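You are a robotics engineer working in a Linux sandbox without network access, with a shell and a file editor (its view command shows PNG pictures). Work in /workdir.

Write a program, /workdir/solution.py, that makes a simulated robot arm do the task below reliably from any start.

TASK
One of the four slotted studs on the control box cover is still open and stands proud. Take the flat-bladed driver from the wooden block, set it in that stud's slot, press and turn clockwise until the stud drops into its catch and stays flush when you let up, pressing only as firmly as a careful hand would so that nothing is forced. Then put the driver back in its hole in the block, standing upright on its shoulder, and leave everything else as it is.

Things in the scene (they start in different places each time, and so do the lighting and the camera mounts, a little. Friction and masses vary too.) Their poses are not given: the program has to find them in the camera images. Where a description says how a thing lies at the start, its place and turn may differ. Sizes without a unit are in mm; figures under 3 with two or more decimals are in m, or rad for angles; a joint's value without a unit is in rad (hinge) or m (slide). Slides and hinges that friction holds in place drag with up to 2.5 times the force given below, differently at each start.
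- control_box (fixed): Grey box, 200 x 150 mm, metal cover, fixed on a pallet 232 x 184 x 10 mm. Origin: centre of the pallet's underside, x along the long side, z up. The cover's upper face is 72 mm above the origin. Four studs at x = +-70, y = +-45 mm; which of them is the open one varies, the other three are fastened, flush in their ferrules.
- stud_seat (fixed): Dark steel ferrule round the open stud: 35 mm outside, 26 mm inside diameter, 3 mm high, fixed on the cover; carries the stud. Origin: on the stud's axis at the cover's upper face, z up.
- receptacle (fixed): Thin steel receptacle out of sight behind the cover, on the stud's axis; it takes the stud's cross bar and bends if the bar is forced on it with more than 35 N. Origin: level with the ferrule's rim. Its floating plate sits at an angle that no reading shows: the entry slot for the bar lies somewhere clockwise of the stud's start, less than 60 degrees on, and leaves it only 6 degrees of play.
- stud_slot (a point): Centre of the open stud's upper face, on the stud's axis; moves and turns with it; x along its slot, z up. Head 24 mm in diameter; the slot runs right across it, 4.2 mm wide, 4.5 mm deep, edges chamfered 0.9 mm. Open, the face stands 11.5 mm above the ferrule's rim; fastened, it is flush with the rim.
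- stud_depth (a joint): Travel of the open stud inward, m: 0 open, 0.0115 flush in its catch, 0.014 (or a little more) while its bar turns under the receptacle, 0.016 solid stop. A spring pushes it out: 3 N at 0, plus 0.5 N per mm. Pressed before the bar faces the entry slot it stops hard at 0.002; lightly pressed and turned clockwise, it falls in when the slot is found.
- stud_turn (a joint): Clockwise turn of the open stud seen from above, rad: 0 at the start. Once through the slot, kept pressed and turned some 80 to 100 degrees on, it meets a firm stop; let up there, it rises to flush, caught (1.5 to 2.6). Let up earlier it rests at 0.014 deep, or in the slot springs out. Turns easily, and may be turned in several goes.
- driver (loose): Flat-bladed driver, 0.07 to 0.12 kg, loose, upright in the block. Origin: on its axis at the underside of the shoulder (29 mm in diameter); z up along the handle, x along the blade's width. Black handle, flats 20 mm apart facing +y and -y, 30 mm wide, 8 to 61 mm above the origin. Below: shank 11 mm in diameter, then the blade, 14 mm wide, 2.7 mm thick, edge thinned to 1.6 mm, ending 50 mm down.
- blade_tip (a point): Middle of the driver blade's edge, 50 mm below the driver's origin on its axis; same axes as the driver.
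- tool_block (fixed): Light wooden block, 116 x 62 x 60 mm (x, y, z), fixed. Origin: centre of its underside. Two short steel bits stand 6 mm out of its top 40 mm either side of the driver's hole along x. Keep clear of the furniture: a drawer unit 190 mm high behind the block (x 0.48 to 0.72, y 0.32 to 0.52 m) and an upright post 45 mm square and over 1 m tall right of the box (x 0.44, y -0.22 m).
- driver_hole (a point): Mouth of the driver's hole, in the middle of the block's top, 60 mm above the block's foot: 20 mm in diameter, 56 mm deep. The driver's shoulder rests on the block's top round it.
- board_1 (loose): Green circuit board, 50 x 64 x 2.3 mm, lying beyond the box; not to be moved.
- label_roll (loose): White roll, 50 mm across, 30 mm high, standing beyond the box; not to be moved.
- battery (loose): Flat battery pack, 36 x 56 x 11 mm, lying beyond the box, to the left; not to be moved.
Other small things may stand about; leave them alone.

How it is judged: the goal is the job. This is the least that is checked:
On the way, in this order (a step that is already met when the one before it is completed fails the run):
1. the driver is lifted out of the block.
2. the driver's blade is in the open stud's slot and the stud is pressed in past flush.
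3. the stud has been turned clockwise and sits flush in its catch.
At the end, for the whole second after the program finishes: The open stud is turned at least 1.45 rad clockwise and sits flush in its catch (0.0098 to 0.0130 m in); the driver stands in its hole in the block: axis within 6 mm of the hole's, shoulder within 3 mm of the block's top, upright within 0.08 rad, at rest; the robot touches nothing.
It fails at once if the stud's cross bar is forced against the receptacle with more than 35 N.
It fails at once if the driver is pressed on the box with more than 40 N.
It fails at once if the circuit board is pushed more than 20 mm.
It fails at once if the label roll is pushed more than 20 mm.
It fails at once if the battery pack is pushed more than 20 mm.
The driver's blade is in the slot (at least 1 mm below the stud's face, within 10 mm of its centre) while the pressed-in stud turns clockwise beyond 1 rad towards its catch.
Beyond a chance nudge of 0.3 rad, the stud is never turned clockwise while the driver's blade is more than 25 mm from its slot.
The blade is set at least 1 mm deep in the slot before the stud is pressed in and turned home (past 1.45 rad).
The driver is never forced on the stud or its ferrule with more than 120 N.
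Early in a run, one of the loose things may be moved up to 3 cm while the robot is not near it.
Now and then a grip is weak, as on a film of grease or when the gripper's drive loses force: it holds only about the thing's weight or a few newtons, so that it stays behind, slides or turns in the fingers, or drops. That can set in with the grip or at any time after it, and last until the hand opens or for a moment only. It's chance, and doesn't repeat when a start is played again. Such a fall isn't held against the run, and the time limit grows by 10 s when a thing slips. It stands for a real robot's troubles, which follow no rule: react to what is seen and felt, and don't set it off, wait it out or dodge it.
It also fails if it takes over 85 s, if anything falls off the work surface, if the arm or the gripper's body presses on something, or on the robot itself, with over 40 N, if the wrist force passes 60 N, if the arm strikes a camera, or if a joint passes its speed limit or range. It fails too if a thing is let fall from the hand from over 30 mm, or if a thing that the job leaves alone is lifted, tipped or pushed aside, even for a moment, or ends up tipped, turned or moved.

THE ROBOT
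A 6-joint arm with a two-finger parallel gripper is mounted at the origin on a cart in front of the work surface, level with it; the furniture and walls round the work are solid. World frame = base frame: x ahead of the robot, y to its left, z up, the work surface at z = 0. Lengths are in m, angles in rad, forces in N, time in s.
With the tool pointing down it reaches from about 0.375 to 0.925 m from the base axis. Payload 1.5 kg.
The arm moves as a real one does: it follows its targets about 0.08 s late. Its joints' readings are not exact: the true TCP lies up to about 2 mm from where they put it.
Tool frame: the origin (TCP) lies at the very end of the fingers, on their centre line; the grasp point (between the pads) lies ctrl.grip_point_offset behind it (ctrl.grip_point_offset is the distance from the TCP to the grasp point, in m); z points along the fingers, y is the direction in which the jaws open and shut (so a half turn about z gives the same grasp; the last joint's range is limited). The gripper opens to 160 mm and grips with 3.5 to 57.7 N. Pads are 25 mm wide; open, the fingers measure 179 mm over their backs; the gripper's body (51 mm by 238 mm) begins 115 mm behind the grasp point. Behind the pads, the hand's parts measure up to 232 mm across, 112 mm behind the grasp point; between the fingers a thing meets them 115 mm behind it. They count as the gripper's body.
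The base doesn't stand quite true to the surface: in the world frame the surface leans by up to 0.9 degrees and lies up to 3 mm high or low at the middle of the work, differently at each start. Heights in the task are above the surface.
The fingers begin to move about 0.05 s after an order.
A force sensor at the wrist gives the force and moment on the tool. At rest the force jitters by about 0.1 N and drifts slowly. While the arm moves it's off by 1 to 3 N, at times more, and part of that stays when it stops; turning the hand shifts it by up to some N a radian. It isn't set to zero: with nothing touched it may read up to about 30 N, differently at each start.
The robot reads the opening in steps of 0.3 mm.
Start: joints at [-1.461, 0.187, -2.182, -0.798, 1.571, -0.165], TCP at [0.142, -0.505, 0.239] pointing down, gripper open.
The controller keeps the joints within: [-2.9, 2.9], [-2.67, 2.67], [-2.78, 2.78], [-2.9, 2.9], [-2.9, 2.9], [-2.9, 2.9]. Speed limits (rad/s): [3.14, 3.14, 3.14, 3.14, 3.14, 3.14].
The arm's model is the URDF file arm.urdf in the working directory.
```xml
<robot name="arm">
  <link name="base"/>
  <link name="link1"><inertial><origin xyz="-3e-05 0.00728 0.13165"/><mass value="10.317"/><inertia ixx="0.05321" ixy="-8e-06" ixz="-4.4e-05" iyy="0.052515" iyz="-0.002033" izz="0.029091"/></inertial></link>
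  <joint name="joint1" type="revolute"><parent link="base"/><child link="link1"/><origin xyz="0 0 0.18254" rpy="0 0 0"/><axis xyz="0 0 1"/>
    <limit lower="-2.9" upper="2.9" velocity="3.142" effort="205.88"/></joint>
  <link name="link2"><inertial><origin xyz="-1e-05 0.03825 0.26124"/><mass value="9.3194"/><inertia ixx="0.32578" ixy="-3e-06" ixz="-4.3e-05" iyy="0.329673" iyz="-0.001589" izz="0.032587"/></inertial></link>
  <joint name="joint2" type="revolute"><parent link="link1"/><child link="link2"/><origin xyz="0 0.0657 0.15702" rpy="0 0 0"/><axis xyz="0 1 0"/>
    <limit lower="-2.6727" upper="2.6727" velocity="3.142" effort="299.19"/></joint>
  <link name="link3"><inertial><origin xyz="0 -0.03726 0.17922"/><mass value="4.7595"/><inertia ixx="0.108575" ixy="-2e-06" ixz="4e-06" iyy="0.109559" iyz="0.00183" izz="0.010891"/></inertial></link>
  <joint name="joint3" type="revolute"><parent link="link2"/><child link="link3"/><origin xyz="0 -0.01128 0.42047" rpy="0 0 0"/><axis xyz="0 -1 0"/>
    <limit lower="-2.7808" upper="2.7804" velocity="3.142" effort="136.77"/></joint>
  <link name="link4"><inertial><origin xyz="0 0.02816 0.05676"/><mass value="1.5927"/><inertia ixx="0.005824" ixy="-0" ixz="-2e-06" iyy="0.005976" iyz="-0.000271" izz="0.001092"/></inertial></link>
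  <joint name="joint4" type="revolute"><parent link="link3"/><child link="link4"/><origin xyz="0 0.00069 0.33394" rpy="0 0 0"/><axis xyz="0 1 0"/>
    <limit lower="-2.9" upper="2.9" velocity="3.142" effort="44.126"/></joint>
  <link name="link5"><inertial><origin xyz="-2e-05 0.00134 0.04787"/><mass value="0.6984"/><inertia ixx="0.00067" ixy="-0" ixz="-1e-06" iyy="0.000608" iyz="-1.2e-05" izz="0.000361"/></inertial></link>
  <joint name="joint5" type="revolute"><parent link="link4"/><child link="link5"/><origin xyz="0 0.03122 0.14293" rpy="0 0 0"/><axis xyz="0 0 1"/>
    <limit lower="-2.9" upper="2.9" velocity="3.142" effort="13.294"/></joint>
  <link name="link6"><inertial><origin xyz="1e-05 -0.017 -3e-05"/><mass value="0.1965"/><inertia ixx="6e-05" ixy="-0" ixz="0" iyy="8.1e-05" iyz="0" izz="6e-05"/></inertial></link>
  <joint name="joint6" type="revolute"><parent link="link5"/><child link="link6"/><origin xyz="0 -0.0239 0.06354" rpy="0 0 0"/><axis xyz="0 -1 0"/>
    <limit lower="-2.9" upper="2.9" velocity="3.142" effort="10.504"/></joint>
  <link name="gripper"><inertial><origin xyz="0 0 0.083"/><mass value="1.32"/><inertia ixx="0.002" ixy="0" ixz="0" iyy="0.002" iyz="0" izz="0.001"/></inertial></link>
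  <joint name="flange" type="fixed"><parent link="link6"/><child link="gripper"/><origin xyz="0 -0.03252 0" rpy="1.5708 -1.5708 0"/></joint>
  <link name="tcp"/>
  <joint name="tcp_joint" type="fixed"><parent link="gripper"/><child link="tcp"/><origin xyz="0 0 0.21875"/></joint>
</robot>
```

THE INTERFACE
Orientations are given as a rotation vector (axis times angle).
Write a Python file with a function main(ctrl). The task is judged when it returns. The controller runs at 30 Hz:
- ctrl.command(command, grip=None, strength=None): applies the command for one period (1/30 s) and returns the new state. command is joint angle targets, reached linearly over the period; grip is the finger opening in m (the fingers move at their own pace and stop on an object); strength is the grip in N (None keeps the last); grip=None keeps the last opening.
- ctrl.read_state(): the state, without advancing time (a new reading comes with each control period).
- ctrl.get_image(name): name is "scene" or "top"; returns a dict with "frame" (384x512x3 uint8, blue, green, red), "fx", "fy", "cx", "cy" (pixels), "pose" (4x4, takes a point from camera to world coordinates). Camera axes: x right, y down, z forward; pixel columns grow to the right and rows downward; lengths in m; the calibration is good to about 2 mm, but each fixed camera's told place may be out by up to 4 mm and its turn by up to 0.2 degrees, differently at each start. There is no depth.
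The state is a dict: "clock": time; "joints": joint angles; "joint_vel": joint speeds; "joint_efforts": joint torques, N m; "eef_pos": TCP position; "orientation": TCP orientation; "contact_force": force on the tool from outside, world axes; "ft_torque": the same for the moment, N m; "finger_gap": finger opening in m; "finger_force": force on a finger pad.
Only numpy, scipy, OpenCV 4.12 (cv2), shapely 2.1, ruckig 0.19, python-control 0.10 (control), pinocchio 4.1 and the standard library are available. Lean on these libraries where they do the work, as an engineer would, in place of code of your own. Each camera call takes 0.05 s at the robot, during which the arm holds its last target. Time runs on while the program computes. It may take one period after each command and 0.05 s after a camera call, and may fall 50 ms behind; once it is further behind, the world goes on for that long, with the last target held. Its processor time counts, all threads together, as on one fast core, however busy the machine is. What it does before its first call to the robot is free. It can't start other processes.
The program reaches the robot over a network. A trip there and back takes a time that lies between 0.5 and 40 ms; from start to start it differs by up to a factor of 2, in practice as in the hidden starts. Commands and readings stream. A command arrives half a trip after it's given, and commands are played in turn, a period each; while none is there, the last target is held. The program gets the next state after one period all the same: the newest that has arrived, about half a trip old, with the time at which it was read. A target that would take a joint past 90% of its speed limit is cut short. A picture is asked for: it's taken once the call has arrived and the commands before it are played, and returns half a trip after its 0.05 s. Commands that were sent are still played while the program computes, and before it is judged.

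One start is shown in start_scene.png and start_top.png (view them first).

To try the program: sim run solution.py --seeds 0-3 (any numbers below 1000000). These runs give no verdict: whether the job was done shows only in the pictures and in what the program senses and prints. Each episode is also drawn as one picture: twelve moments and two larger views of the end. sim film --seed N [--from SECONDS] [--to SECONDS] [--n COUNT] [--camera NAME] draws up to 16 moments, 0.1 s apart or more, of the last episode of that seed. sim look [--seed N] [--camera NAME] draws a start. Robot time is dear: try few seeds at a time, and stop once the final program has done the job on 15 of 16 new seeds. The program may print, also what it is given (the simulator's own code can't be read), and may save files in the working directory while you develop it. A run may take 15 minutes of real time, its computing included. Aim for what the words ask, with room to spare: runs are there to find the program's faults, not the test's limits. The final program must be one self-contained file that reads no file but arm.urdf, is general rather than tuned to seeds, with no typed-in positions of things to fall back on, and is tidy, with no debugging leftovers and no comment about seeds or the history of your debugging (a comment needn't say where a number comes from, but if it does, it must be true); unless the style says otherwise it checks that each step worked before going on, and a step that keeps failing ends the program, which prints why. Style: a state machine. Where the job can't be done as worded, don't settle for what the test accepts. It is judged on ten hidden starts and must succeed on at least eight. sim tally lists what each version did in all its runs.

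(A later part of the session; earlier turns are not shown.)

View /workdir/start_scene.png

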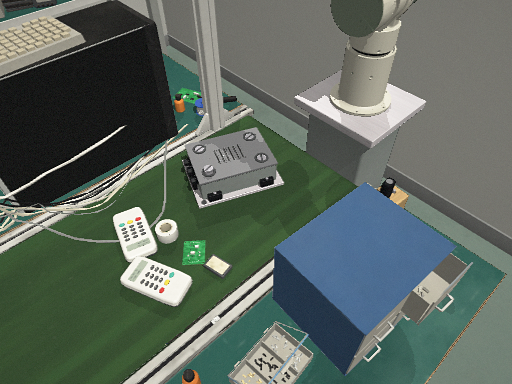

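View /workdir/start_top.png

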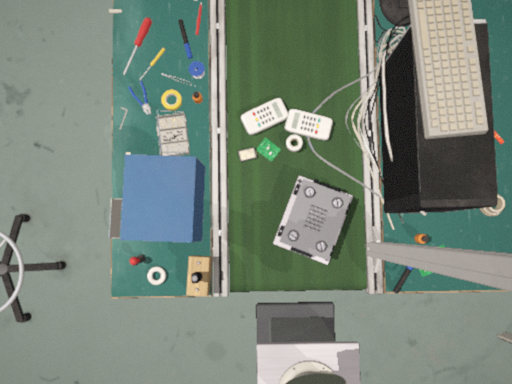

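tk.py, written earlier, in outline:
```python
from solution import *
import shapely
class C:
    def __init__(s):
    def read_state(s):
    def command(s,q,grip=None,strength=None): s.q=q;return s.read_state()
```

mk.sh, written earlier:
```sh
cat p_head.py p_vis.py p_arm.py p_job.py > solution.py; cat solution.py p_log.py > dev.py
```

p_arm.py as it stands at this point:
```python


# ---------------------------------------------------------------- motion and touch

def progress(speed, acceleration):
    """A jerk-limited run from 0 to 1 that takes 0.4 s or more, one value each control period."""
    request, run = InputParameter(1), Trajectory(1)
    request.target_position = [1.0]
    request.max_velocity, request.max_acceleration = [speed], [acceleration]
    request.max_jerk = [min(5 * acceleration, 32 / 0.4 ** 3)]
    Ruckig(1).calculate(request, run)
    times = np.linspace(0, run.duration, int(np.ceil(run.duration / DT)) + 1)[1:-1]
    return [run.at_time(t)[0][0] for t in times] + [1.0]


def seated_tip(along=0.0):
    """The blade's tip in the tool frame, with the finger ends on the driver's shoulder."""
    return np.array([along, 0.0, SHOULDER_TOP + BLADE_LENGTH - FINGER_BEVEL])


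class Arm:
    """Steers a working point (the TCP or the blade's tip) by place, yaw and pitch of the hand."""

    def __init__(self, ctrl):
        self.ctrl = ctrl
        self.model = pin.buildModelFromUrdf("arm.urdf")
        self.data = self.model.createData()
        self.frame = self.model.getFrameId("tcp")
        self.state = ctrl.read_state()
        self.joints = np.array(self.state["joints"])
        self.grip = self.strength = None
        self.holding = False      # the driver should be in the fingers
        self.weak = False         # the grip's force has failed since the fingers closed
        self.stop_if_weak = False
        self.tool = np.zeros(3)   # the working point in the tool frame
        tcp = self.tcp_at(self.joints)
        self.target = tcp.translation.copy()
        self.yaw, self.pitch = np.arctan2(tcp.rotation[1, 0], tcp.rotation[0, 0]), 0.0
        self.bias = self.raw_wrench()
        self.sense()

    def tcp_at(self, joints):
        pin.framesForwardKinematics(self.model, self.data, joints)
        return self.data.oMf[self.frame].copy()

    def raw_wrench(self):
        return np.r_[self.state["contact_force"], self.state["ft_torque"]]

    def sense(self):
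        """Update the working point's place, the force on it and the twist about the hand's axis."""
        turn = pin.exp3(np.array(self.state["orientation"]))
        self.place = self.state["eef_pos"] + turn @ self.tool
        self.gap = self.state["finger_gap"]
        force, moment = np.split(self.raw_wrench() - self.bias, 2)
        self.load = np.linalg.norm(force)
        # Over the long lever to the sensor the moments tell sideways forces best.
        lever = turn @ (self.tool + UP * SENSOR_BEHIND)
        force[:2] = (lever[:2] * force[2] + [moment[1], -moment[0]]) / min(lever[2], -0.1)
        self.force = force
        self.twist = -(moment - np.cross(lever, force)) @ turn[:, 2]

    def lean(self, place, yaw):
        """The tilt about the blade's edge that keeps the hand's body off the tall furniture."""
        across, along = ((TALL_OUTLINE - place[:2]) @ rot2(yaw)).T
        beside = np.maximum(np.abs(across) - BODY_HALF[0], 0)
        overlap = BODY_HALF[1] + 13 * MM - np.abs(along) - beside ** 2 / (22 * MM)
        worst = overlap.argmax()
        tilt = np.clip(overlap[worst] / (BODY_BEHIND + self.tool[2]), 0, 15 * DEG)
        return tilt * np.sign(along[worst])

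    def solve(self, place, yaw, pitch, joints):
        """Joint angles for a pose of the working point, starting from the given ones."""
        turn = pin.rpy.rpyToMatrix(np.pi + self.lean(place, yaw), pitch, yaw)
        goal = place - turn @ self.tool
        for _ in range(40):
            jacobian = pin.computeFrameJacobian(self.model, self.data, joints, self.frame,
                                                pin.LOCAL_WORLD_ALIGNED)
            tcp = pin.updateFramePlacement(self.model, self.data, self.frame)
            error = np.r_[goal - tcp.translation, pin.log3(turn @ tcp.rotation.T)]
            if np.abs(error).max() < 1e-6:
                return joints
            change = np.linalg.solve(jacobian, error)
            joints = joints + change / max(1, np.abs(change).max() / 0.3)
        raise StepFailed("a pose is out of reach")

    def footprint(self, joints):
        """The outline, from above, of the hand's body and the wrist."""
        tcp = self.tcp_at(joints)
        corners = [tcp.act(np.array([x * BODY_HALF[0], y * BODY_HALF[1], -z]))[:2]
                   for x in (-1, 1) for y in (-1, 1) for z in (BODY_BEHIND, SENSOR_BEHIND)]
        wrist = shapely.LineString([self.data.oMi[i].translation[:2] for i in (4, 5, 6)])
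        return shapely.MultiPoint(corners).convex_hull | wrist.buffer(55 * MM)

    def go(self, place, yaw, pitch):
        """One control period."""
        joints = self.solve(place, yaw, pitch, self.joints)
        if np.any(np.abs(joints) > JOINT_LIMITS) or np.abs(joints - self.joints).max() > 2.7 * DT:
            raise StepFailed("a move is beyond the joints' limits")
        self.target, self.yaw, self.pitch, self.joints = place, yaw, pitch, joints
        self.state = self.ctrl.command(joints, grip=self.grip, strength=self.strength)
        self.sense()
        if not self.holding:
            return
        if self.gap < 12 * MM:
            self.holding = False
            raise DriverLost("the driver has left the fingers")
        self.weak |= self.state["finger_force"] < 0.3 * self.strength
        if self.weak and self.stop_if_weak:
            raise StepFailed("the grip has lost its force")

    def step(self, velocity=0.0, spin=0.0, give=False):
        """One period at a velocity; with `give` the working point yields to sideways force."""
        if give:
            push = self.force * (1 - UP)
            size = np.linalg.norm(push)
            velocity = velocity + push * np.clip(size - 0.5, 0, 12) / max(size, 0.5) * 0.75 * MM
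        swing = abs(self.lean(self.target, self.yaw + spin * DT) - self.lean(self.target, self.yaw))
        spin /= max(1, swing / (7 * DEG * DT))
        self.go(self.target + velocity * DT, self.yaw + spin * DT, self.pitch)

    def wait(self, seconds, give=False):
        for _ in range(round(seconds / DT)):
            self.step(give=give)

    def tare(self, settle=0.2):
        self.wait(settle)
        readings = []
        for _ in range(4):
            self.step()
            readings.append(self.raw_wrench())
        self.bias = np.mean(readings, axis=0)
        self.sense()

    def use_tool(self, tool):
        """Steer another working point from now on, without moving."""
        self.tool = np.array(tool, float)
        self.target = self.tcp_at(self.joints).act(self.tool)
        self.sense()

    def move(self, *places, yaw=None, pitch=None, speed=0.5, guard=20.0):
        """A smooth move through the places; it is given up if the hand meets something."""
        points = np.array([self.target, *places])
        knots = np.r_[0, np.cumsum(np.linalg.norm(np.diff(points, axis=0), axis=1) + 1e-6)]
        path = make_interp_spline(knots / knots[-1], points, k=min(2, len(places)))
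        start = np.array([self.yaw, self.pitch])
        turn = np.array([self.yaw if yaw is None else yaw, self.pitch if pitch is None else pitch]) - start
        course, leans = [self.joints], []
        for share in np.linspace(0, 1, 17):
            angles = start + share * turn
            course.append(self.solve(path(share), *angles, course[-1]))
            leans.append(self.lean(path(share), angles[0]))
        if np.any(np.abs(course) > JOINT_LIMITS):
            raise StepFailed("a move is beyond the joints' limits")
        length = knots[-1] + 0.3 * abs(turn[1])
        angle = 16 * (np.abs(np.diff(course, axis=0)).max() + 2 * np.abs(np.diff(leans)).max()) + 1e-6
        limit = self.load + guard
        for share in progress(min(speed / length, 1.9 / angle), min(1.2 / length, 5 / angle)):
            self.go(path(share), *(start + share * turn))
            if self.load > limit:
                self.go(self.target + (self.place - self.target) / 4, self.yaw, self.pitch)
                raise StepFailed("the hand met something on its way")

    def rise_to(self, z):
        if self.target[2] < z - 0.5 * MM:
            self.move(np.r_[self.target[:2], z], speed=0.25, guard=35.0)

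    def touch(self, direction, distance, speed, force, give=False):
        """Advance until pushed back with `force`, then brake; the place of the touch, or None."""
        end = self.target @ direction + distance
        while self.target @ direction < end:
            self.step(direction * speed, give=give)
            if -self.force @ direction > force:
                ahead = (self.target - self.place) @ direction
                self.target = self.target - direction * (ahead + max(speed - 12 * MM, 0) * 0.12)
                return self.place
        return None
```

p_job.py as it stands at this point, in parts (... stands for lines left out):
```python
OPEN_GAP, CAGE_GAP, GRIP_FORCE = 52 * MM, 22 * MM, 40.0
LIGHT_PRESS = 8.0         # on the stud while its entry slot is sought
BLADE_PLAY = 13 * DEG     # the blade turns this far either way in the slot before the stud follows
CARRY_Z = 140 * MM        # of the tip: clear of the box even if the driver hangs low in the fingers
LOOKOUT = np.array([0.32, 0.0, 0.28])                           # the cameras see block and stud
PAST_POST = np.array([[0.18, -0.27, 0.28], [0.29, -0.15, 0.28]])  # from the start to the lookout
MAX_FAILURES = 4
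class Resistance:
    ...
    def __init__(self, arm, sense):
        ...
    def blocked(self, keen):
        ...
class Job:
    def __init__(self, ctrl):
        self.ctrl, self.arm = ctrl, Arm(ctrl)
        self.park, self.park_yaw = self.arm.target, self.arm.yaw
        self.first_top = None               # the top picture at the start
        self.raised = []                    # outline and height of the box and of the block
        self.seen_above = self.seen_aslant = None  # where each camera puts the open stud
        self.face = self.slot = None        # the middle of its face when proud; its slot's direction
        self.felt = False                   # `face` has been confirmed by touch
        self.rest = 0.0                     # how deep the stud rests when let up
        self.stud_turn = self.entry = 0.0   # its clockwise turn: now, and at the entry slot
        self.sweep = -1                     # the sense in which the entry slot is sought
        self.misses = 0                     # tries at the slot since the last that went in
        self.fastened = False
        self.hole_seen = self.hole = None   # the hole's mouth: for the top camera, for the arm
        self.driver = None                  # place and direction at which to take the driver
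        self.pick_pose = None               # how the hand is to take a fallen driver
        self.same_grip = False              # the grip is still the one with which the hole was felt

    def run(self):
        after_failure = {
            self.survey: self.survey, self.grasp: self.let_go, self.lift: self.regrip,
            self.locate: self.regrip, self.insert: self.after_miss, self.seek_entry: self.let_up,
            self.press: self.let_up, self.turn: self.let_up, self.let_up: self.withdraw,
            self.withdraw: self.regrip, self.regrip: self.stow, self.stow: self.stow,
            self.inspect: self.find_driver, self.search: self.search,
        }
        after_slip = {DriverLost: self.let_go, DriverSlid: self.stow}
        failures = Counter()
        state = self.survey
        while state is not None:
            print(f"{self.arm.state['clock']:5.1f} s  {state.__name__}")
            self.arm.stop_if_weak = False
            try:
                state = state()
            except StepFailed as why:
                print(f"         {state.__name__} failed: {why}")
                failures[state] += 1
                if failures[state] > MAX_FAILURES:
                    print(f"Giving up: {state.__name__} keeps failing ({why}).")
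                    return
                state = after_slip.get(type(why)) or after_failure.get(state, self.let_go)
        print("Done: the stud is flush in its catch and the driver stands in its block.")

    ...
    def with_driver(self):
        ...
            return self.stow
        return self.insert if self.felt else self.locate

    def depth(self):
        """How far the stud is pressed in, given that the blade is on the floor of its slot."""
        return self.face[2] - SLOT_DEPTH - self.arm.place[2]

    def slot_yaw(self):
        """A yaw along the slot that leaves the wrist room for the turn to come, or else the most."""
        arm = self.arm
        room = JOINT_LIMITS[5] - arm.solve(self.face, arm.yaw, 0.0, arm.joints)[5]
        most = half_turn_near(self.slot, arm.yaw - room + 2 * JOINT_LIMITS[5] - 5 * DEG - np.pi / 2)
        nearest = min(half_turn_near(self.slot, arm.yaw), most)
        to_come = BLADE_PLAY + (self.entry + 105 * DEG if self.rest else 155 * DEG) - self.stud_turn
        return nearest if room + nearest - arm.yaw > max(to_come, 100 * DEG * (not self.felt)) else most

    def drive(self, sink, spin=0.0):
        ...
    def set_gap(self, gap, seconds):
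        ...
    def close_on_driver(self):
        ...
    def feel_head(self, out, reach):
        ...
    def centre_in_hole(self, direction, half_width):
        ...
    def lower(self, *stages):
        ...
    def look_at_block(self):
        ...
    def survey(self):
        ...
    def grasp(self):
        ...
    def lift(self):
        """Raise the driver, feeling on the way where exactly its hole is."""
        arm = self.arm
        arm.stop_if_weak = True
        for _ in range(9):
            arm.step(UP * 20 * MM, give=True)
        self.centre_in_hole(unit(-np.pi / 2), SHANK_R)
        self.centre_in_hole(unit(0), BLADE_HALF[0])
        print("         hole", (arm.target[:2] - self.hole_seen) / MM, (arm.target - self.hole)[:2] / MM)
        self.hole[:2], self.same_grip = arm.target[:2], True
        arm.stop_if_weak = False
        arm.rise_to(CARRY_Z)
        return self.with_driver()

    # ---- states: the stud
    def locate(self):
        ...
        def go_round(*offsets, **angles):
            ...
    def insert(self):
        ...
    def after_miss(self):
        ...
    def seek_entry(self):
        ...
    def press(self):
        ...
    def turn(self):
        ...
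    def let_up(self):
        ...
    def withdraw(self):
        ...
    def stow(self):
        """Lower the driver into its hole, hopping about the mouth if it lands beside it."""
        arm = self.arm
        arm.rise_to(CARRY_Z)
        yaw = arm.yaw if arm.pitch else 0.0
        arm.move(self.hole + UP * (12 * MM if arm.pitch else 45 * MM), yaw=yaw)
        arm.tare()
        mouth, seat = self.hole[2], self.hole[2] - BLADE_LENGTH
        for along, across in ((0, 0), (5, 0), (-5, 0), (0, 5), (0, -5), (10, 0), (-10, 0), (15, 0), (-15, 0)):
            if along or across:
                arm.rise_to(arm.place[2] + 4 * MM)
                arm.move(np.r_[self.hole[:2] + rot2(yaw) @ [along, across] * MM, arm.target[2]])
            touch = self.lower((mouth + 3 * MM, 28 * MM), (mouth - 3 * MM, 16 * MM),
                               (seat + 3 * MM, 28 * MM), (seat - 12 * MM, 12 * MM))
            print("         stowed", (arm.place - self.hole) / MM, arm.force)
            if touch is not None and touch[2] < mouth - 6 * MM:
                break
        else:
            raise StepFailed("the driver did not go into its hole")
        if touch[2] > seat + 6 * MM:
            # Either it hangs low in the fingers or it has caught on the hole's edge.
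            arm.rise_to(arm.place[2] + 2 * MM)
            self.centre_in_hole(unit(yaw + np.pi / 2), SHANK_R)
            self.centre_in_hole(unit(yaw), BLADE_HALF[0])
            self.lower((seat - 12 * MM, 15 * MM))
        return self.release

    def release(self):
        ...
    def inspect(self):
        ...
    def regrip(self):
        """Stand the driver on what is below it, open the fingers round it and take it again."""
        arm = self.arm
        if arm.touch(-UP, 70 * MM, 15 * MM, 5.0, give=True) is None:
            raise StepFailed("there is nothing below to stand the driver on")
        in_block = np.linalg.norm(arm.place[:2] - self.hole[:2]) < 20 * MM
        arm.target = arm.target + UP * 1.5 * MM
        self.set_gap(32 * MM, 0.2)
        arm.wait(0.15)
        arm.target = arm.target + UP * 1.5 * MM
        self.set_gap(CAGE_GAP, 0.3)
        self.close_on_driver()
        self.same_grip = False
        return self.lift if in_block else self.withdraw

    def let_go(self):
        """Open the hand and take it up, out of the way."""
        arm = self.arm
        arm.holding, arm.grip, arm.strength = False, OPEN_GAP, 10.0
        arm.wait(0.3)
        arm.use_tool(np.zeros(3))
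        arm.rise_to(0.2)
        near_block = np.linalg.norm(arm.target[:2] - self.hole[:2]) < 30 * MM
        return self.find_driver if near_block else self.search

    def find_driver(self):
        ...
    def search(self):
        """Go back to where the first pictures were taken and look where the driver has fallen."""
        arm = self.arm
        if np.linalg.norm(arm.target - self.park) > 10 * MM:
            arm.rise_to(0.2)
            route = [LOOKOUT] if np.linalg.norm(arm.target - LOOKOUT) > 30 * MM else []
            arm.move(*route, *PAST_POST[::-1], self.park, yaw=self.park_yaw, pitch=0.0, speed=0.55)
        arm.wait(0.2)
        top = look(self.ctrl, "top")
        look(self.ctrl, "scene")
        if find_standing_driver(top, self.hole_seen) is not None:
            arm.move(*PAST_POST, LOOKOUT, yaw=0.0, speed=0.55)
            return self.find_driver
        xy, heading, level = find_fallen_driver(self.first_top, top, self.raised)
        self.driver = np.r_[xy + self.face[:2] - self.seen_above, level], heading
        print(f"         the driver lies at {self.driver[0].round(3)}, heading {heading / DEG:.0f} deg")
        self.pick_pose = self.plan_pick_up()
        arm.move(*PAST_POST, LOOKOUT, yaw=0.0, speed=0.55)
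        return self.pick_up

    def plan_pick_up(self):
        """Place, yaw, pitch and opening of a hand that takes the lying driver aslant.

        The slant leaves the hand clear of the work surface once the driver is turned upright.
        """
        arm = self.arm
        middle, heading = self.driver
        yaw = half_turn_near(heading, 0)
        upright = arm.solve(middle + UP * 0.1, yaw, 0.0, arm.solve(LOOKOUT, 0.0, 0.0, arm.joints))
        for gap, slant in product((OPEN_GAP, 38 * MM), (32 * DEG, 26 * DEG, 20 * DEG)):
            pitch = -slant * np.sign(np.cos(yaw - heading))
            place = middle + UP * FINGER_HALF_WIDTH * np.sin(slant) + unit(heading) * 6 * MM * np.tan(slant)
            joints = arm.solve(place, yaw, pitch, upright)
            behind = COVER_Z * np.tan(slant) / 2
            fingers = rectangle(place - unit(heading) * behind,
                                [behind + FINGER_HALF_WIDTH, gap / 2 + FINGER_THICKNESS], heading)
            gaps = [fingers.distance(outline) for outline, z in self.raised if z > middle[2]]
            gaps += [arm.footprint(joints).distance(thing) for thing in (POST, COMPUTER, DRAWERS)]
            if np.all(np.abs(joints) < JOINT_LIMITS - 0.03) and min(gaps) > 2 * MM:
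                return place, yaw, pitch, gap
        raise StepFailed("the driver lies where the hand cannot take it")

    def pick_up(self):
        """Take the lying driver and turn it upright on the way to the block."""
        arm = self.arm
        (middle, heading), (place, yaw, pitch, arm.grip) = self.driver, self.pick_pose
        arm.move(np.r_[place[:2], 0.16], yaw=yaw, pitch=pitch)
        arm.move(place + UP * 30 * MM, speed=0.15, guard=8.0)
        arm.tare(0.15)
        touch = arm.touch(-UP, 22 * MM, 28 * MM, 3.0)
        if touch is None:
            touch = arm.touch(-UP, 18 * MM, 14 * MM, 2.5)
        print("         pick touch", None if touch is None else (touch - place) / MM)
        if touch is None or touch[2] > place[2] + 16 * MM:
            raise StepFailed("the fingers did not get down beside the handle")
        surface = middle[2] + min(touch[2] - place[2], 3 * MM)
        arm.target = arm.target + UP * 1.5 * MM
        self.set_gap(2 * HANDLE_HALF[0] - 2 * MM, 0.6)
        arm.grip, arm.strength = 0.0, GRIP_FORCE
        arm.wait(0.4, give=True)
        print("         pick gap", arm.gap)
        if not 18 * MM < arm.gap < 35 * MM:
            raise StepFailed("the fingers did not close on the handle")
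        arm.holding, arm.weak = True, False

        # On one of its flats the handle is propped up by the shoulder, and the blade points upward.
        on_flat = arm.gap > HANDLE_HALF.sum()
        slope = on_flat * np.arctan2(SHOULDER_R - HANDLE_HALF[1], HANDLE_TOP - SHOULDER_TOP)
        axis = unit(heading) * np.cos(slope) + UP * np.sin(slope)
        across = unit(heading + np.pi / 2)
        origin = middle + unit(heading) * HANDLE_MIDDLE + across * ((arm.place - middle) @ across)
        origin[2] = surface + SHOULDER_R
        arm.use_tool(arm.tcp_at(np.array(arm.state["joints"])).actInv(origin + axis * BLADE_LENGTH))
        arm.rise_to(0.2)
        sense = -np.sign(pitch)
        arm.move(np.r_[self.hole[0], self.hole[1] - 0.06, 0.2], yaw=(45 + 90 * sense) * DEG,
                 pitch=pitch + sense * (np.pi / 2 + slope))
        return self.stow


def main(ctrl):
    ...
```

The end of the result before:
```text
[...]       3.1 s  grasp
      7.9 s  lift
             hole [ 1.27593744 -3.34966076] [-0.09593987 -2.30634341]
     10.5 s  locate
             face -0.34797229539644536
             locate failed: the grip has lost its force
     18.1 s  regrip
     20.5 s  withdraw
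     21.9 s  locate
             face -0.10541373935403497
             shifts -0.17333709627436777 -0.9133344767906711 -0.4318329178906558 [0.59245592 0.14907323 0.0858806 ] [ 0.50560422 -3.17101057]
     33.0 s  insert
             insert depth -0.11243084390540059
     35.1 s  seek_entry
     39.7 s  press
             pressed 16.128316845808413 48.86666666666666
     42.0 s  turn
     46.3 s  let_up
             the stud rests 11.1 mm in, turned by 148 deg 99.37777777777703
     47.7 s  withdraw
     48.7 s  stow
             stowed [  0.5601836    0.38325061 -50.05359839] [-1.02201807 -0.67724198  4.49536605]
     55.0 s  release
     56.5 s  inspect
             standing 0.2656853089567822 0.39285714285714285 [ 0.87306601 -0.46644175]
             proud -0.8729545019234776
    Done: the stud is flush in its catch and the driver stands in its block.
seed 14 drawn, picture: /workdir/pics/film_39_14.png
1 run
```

```bash
cd /workdir; python3 pl.py 12 6.5 12.5 pics/a.png; python3 pl.py 13 39 44.5 pics/b.png
```

View /workdir/pics/a.png

View /workdir/pics/b.png

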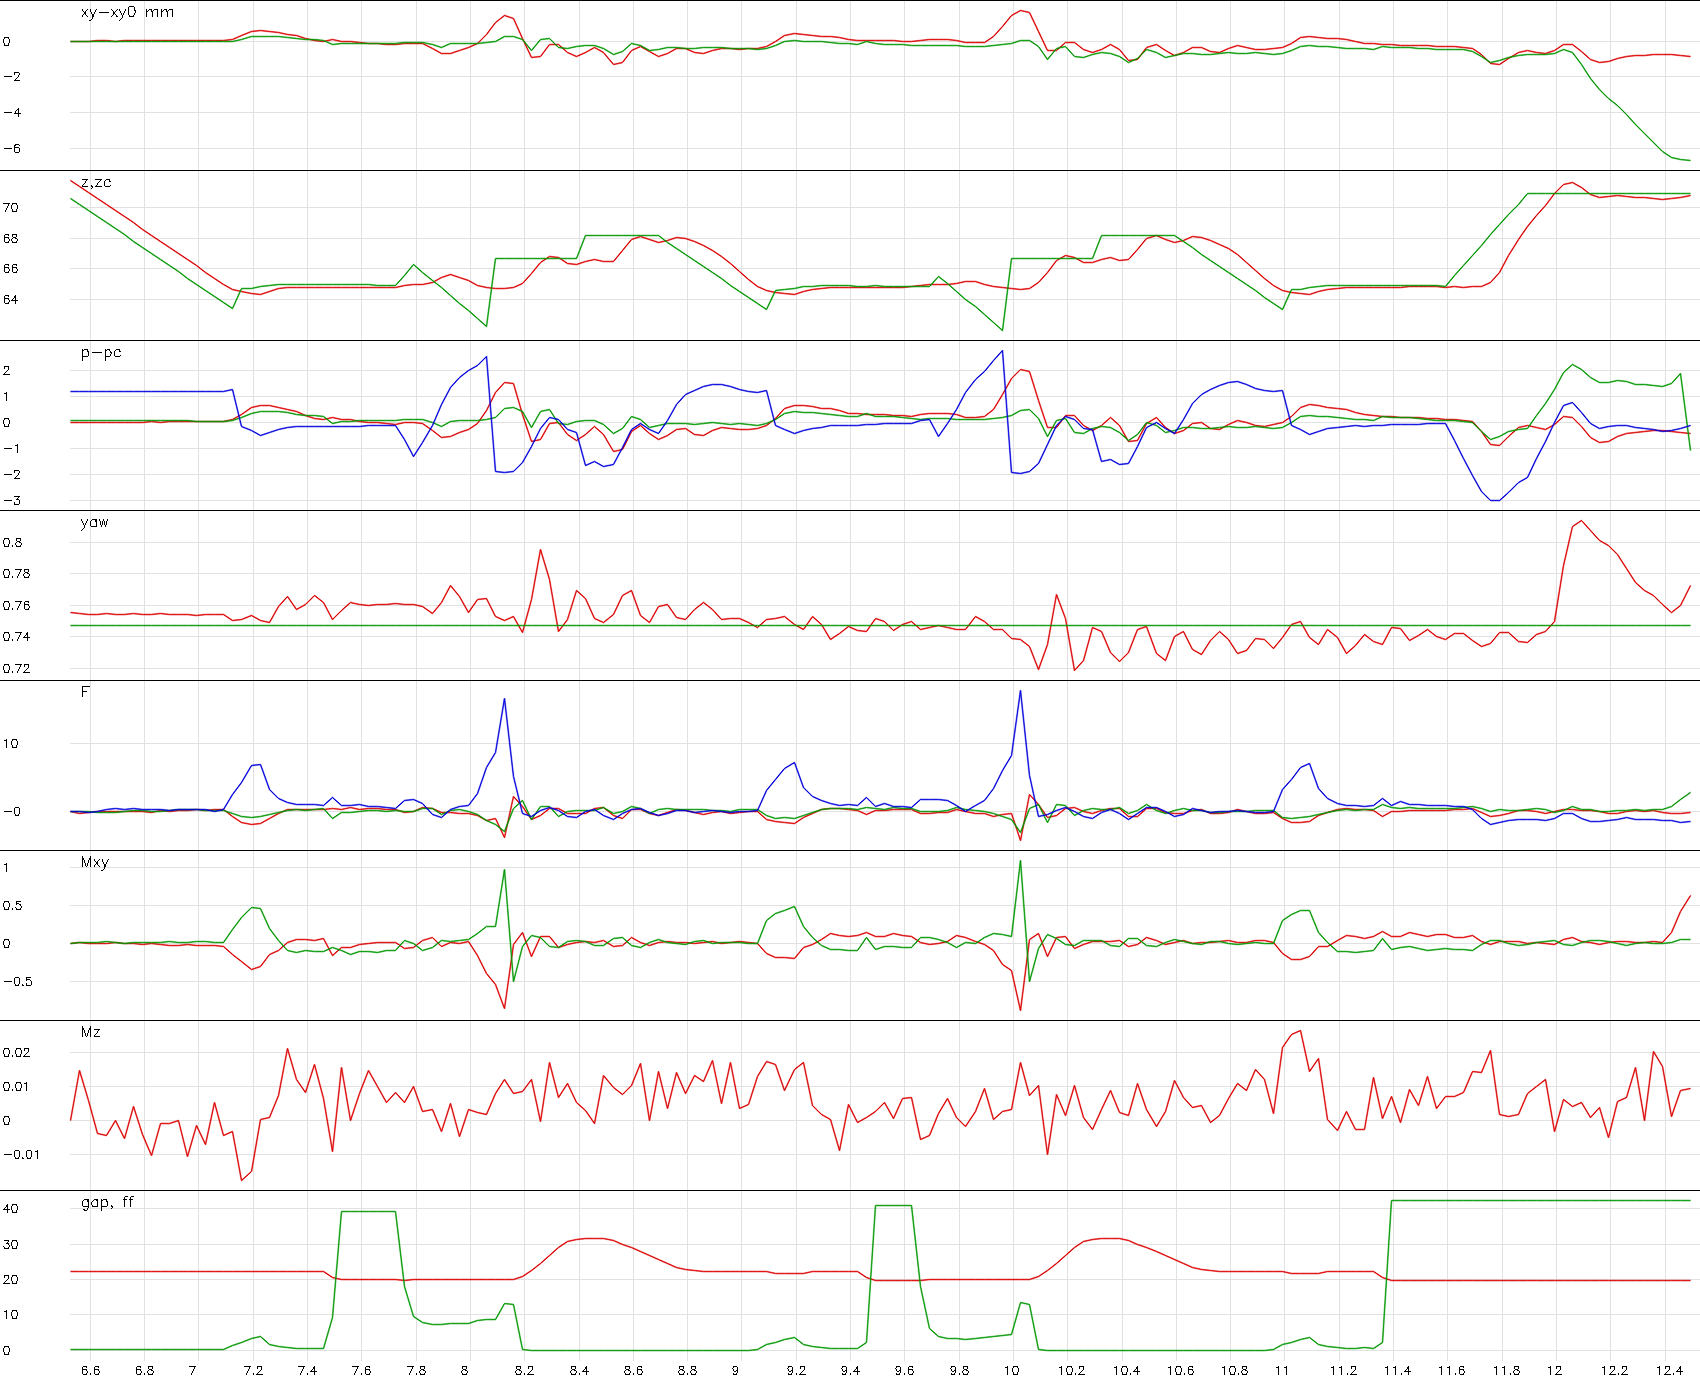

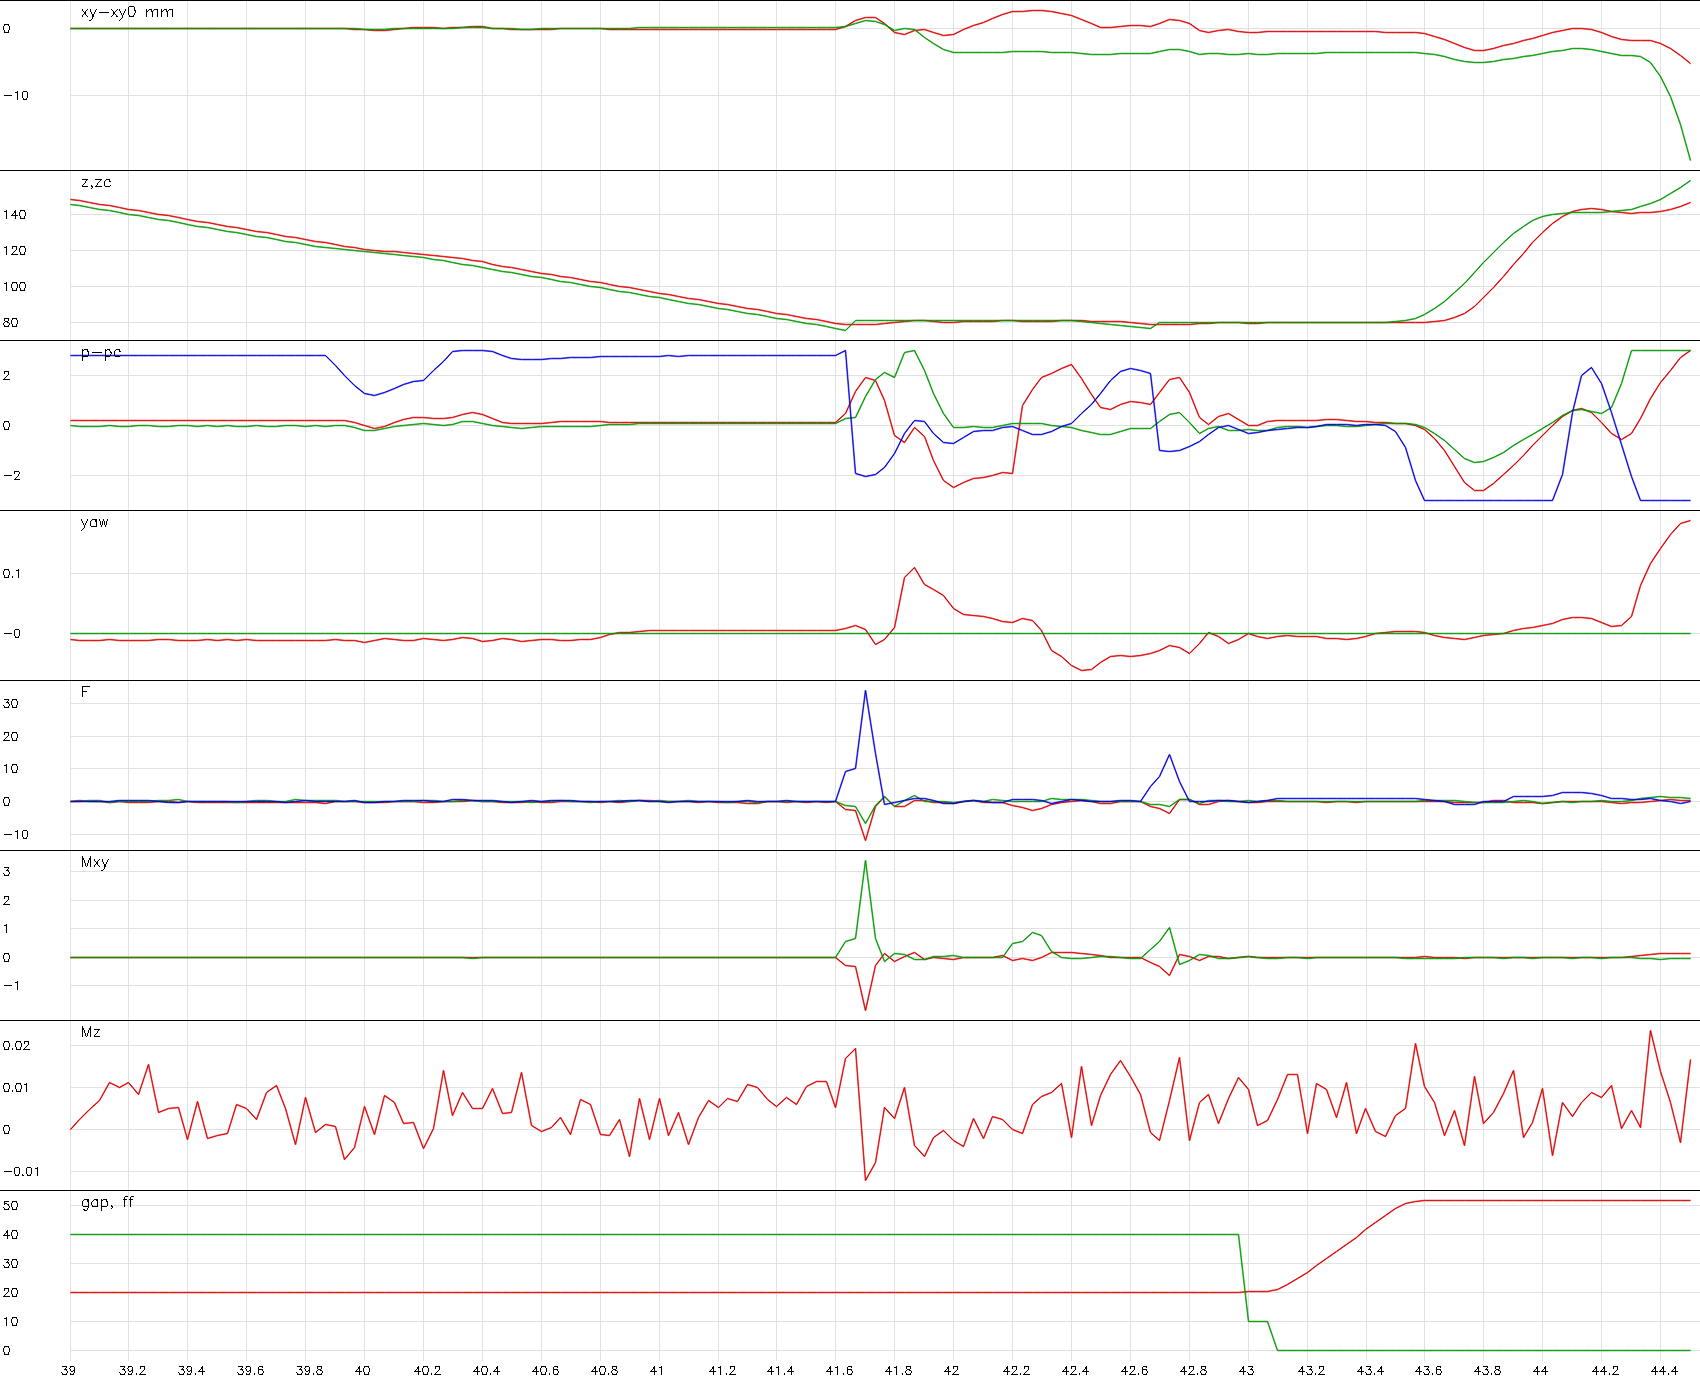

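```bash
cd /workdir; python3 - <<'E'
def sub(s,a,b):
    assert a in s,a
    return s.replace(a,b)
s=open('p_arm.py').read();s=sub(s,"< 0.3 * self.strength","< 0.5 * self.strength");open('p_arm.py','w').write(s)
s=open('p_job.py').read()
s=sub(s,"        arm.stop_if_weak = False\n        arm.rise_to(CARRY_Z)","        arm.rise_to(CARRY_Z)")
s=sub(s,'''        arm.rise_to(CARRY_Z)
        yaw = arm.yaw if arm.pitch else 0.0
        arm.move(self.hole + UP * (12 * MM if arm.pitch else 45 * MM), yaw=yaw)
''','''        yaw = arm.yaw if arm.pitch else 0.0
        if not self.over_hole():
            arm.rise_to(CARRY_Z)
            arm.move(self.hole + UP * (12 * MM if arm.pitch else 45 * MM), yaw=yaw)
''')
s=sub(s,'''            arm.rise_to(arm.place[2] + 2 * MM)
            self.centre''','''            arm.move(arm.target + UP * 2 * MM, guard=35.0)
            self.centre''')
s=sub(s,'''        if arm.touch(-UP, 70 * MM, 15 * MM, 5.0, give=True) is None:
            raise StepFailed("there is nothing below to stand the driver on")
        in_block = np.linalg.norm(arm.place[:2] - self.hole[:2]) < 20 * MM
''','''        if self.over_hole() and arm.target[2] > self.hole[2] - BLADE_LENGTH + 20 * MM:
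            return self.stow
        if arm.touch(-UP, 70 * MM, 14 * MM, 4.5, give=True) is None:
            raise StepFailed("there is nothing below to stand the driver on")
''')
s=sub(s,"return self.lift if in_block else self.withdraw","return self.lift if self.over_hole() else self.withdraw")
s=sub(s,'''        near_block = np.linalg.norm(arm.target[:2] - self.hole[:2]) < 30 * MM
        return self.find_driver if near_block else self.search''','''        return self.find_driver if self.over_hole() else self.search''')
s=sub(s,"    def slot_yaw(self):",'''    def over_hole(self):
        return np.linalg.norm(self.arm.target[:2] - self.hole[:2]) < 25 * MM

    def slot_yaw(self):''')
a=s.index("        arm.rise_to(0.2)\n        sense");b=s.index("def main(")
s=s[:a]+'''        self.upright_pitch = pitch - np.sign(pitch) * (np.pi / 2 + slope)
        return self.turn_upright

    def turn_upright(self):
        """Bring the picked-up driver upright beside the block, the hand away from the drawer unit."""
        arm = self.arm
        arm.rise_to(0.2)
        arm.move(np.r_[self.hole[0], self.hole[1] - 0.06, 0.2],
                 yaw=(45 + 90 * np.sign(self.upright_pitch)) * DEG, pitch=self.upright_pitch)
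        return self.stow


'''+s[b:]
s=sub(s,'"""Take the lying driver and turn it upright on the way to the block."""','"""Take the lying driver by its handle and work out where its tip then is."""')
s=sub(s,"self.inspect: self.find_driver, self.search: self.search,","self.inspect: self.find_driver, self.search: self.search,\n            self.turn_upright: self.turn_upright,")
s=sub(s,"# how the hand is to take a fallen driver\n","# how the hand is to take a fallen driver\n        self.upright_pitch = None           # the hand's pitch that then stands it upright\n")
open('p_job.py','w').write(s)
E
sh mk.sh; cat > tk2.py <<'E'
from tk import *
import collections,io,contextlib
rng=np.random.default_rng(0);res=collections.Counter();out=[]
class C2(C):
    z=-1
    def read_state(s):
        r=C.read_state(s);r['finger_force']=40.;r['finger_gap']=s.gap
        if r['eef_pos'][2]<s.z: r['contact_force']=np.array([0,0,4.]);s.z=-1
        return r
for i in range(150):
    c=C2.__new__(C2);c.gap=rng.choice([.02,.03]);C.__init__(c);j=Job(c);a=j.arm
    j.hole=np.array([rng.uniform(.366,.418),rng.uniform(.3,.38),.06]);j.raised=[(rectangle(j.hole,BLOCK_HALF,0),.06)]
    lv=rng.choice([0,.072]);m=np.array([rng.uniform(.36,.72),rng.uniform(-.12,.28),lv]);h=rng.uniform(-np.pi,np.pi);j.driver=m,h;stage='plan'
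    try:
        j.pick_pose=j.plan_pick_up();a.move(*PAST_POST,LOOKOUT,yaw=0.);c.L=[];c.z=j.pick_pose[0][2];stage='pick'
        with contextlib.redirect_stdout(io.StringIO()): j.pick_up()
        stage='upright';j.turn_upright();stage='stow';a.move(j.hole+UP*.012);a.move(j.hole-UP*.05);n=len(c.L)
        a.use_tool(np.zeros(3));a.rise_to(.161);a.move(a.target+UP*.02,pitch=0.);a.move(np.r_[j.hole[:2],.131],yaw=.78*rng.choice([1,-1]))
        tall=9;dr=9;low=9;wr=9
        for k,(q,M) in enumerate(c.L[::2]):
            fp=a.footprint(q);tall=min(tall,fp.distance(POST),fp.distance(COMPUTER))
            P=np.array([M.act(np.array([x*.0255,y,-z])) for x in(-1,1) for y in np.linspace(-.119,.119,9) for z in(.123,.2)]+[a.data.oMi[i].translation-UP*.055 for i in(4,5,6)])
            d=np.linalg.norm(np.maximum(np.maximum([.48,.32,-1]-P,P-[.72,.52,.19]),0),axis=1).min();dr=min(dr,d);low=min(low,P[:,2].min())
            wr=min(wr,np.hypot(*a.data.oMi[4].translation[:2]),np.hypot(*a.data.oMi[5].translation[:2]))
        out.append([*m,h/DEG,j.pick_pose[2]/DEG,tall,dr,low,wr,len(c.L)*DT]);res['ok']+=1
    except StepFailed as e: res[stage,str(e)]+=1;print(stage,m.round(2),round(h/DEG),e)
print(res);np.set_printoptions(precision=3,suppress=True,linewidth=150);o=np.array(out);print(o.min(0),o.max(0),o.mean(0))
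for k in(5,6,7,8):print(o[o[:,k].argsort()[:4]])
E
python3 tk2.py
```

```text
plan [ 0.65 -0.12  0.07] 129 the driver lies where the hand cannot take it
plan [ 0.43 -0.08  0.  ] 29 the driver lies where the hand cannot take it
plan [0.52 0.25 0.07] -165 the driver lies where the hand cannot take it
plan [ 0.62 -0.11  0.07] 93 the driver lies where the hand cannot take it
upright [ 0.66 -0.09  0.07] -56 a move is beyond the joints' limits
plan [0.59 0.26 0.  ] -47 the driver lies where the hand cannot take it
plan [0.71 0.19 0.  ] -69 the driver lies where the hand cannot take it
pick [0.41 0.15 0.07] 77 a move is beyond the joints' limits
plan [0.39 0.08 0.07] 88 the driver lies where the hand cannot take it
plan [0.6  0.25 0.  ] -157 the driver lies where the hand cannot take it
plan [0.72 0.19 0.07] -5 the driver lies where the hand cannot take it
pick [0.49 0.05 0.  ] 15 a move is beyond the joints' limits
plan [0.63 0.22 0.  ] -130 the driver lies where the hand cannot take it
pick [0.4  0.25 0.  ] 66 a move is beyond the joints' limits
plan [0.37 0.16 0.07] 25 the driver lies where the hand cannot take it
plan [0.53 0.24 0.  ] -149 the driver lies where the hand cannot take it
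plan [0.36 0.17 0.07] 78 the driver lies where the hand cannot take it
pick [0.45 0.11 0.  ] -38 a move is beyond the joints' limits
upright [0.37 0.11 0.  ] -111 a move is beyond the joints' limits
pick [0.49 0.09 0.07] -26 a move is beyond the joints' limits
plan [0.56 0.25 0.  ] -40 the driver lies where the hand cannot take it
plan [ 0.38 -0.04  0.07] 49 the driver lies where the hand cannot take it
plan [ 0.43 -0.09  0.  ] 98 the driver lies where the hand cannot take it
pick [0.46 0.02 0.07] 28 a move is beyond the joints' limits
plan [0.51 0.22 0.  ] -151 the driver lies where the hand cannot take it
plan [0.57 0.17 0.07] -127 the driver lies where the hand cannot take it
upright [ 0.42 -0.06  0.07] -136 a move is beyond the joints' limits
upright [ 0.65 -0.11  0.  ] -45 a move is beyond the joints' limits
plan [ 0.41 -0.09  0.07] -64 the driver lies where the hand cannot take it
plan [0.36 0.17 0.07] 64 the driver lies where the hand cannot take it
plan [0.4  0.05 0.  ] 45 the driver lies where the hand cannot take it
pick [0.41 0.18 0.  ] 61 a move is beyond the joints' limits
upright [ 0.7  -0.11  0.  ] -113 a move is beyond the joints' limits
pick [ 0.39 -0.12  0.  ] -75 a move is beyond the joints' limits
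plan [0.51 0.26 0.07] -15 the driver lies where the hand cannot take it
pick [0.45 0.17 0.07] -9 a move is beyond the joints' limits
plan [0.67 0.24 0.  ] 4 the driver lies where the hand cannot take it
plan [ 0.66 -0.11  0.  ] 79 the driver lies where the hand cannot take it
plan [ 0.4  -0.07  0.07] 42 the driver lies where the hand cannot take it
plan [0.63 0.22 0.07] -132 the driver lies where the hand cannot take it
pick [0.47 0.12 0.07] -52 a move is beyond the joints' limits
upright [ 0.58 -0.11  0.  ] -140 a move is beyond the joints' limits
pick [ 0.49 -0.04  0.07] -33 a move is beyond the joints' limits
pick [0.48 0.11 0.07] 55 a move is beyond the joints' limits
plan [0.37 0.03 0.  ] -60 the driver lies where the hand cannot take it
plan [ 0.41 -0.07  0.07] 147 the driver lies where the hand cannot take it
upright [ 0.44 -0.11  0.  ] -115 a move is beyond the joints' limits
pick [0.43 0.19 0.  ] -7 a move is beyond the joints' limits
plan [0.36 0.15 0.07] 96 the driver lies where the hand cannot take it
plan [0.68 0.22 0.  ] 12 the driver lies where the hand cannot take it
pick [0.49 0.22 0.07] 2 a move is beyond the joints' limits
plan [0.55 0.22 0.  ] -115 the driver lies where the hand cannot take it
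pick [0.42 0.03 0.  ] -75 a move is beyond the joints' limits
pick [0.47 0.05 0.07] 24 a move is beyond the joints' limits
pick [0.49 0.11 0.07] 1 a move is beyond the joints' limits
Counter({'ok': 95, ('plan', 'the driver lies where the hand cannot take it'): 31, ('pick', "a move is beyond the joints' limits"): 17, ('upright', "a move is beyond the joints' limits"): 7})
[   0.362   -0.086    0.    -179.92   -32.       0.       0.008    0.076    0.116   11.867] [  0.72    0.275   0.072 178.17   32.      0.107   0.084   0.134   0.116  18.567] [ 0.558  0.077  0.035 37.822  2.737  0.076  0.055  0.112  0.116 14.293]
[[  0.598  -0.086   0.072  29.485 -26.      0.      0.064   0.123   0.116  14.3  ]
 [  0.533  -0.027   0.    108.677  32.      0.001   0.039   0.098   0.116  12.867]
 [  0.453  -0.058   0.072  76.183 -20.      0.004   0.064   0.11    0.116  14.3  ]
 [  0.696  -0.074   0.072  82.445 -26.      0.004   0.064   0.113   0.116  14.8  ]]
[[   0.671    0.272    0.072  164.596   32.       0.104    0.008    0.125    0.116   13.967]
 [   0.572    0.158    0.    -130.844   20.       0.101    0.015    0.11     0.116   18.567]
 [   0.594    0.155    0.     -39.988  -20.       0.107    0.015    0.11     0.116   15.567]
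 [   0.525    0.182    0.072   -5.354  -32.       0.107    0.017    0.125    0.116   14.433]]
[[  0.71    0.148   0.     11.238 -32.      0.101   0.054   0.076   0.116  14.333]
 [  0.527   0.172   0.     23.797 -32.      0.107   0.063   0.08    0.116  16.133]
 [  0.621  -0.085   0.    -37.767 -32.      0.026   0.064   0.086   0.116  15.933]
 [  0.522   0.231   0.     36.599 -32.      0.107   0.06    0.086   0.116  15.433]]
[[  0.516   0.185   0.     41.097 -32.      0.107   0.06    0.096   0.116  15.367]
 [  0.522   0.231   0.     36.599 -32.      0.107   0.06    0.086   0.116  15.433]
 [  0.453  -0.058   0.072  76.183 -20.      0.004   0.064   0.11    0.116  14.3  ]
 [  0.525   0.182   0.072  -5.354 -32.      0.107   0.017   0.125   0.116  14.433]]
```

```bash
cd /workdir; python3 - <<'E'
def sub(s,a,b):
    assert a in s,a
    return s.replace(a,b)
s=open('p_job.py').read()
s=sub(s,"(32 * DEG, 26 * DEG, 20 * DEG)","np.array([32, 26, 20, 15]) * DEG")
s=sub(s,"            joints = arm.solve(place, yaw, pitch, upright)\n","            joints = arm.solve(place, yaw, pitch, upright)\n            reach = np.abs([joints, arm.solve(place + UP * 40 * MM, yaw, pitch, joints)])\n")
s=sub(s,"np.all(np.abs(joints) < JOINT_LIMITS - 0.03)","np.all(reach < JOINT_LIMITS - 0.02)")
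s=sub(s,'''        arm.move(np.r_[place[:2], 0.16], yaw=yaw, pitch=pitch)
        arm.move(place + UP * 30 * MM, speed=0.15, guard=8.0)
''','''        arm.move(np.r_[place[:2], 0.16], yaw=yaw, pitch=pitch / 2)
        arm.move(place + UP * 30 * MM, pitch=pitch, speed=0.2, guard=8.0)
''')
s=sub(s,'''        arm.rise_to(0.2)
        arm.move(np.r_[self.hole[0], self.hole[1] - 0.06, 0.2],
''','''        arm.move(arm.target + UP * 20 * MM, np.r_[arm.target[:2], 0.17], pitch=0.0, speed=0.35)
        if arm.target[1] < 0.03:
            arm.move(np.array([arm.target[0], 0.05, 0.18]))
        arm.move(np.r_[self.hole[0], self.hole[1] - 0.04, 0.17],
''')
open('p_job.py','w').write(s)
E
sh mk.sh; python3 tk2.py | grep -v '^plan'
```

```text
upright [0.36 0.03 0.07] -152 a move is beyond the joints' limits
upright [0.43 0.15 0.07] -110 a move is beyond the joints' limits
upright [ 0.5  -0.09  0.07] -9 a move is beyond the joints' limits
upright [ 0.51 -0.1   0.07] -110 a move is beyond the joints' limits
upright [ 0.54 -0.05  0.07] -73 a move is beyond the joints' limits
upright [ 0.41 -0.07  0.07] -152 a move is beyond the joints' limits
pick [0.41 0.18 0.  ] 61 a move is beyond the joints' limits
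upright [ 0.7  -0.11  0.  ] -113 a move is beyond the joints' limits
pick [ 0.39 -0.12  0.  ] -75 a move is beyond the joints' limits
upright [0.37 0.15 0.07] -101 a move is beyond the joints' limits
upright [ 0.58 -0.11  0.07] -140 a move is beyond the joints' limits
pick [0.39 0.06 0.  ] -75 a move is beyond the joints' limits
upright [ 0.58 -0.08  0.  ] -93 a move is beyond the joints' limits
upright [0.39 0.19 0.07] -136 a move is beyond the joints' limits
Counter({'ok': 103, ('plan', 'the driver lies where the hand cannot take it'): 33, ('upright', "a move is beyond the joints' limits"): 11, ('pick', "a move is beyond the joints' limits"): 3})
[   0.366   -0.114    0.    -177.625  -32.       0.002    0.004    0.077    0.115   12.   ] [  0.719   0.275   0.072 178.17   32.      0.107   0.084   0.134   0.116  20.133] [ 0.55   0.084  0.04  29.632 -2.757  0.081  0.055  0.113  0.116 14.855]
[[  0.533  -0.027   0.    108.677  32.      0.002   0.039   0.098   0.116  12.867]
 [  0.696  -0.074   0.072  82.445 -26.      0.004   0.064   0.113   0.116  15.5  ]
 [  0.598  -0.086   0.072  29.485 -26.      0.005   0.064   0.123   0.116  15.1  ]
 [  0.619  -0.114   0.072  92.862  15.      0.005   0.076   0.083   0.116  17.333]]
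[[   0.425    0.189    0.    -174.451   20.       0.107    0.004    0.1      0.116   17.533]
 [   0.671    0.272    0.072  164.596   32.       0.106    0.008    0.125    0.116   14.133]
 [   0.594    0.155    0.     -39.988  -20.       0.106    0.015    0.11     0.116   15.733]
 [   0.525    0.182    0.072   -5.354  -32.       0.107    0.017    0.125    0.116   13.933]]
[[  0.656   0.037   0.    -11.958 -32.      0.086   0.047   0.077   0.116  16.267]
 [  0.635   0.185   0.     18.46  -32.      0.104   0.028   0.077   0.116  14.2  ]
 [  0.619  -0.114   0.072  92.862  15.      0.005   0.076   0.083   0.116  17.333]
 [  0.661  -0.114   0.     78.56  -15.      0.008   0.065   0.083   0.116  17.067]]
[[  0.386   0.08    0.072  87.875 -32.      0.098   0.06    0.134   0.115  13.667]
 [  0.404   0.254   0.     66.258 -32.      0.107   0.064   0.098   0.116  14.567]
 [  0.405   0.244   0.072 -34.779 -32.      0.107   0.04    0.125   0.116  14.767]
 [  0.406   0.17    0.072 -79.17  -26.      0.107   0.055   0.123   0.116  16.667]]
```

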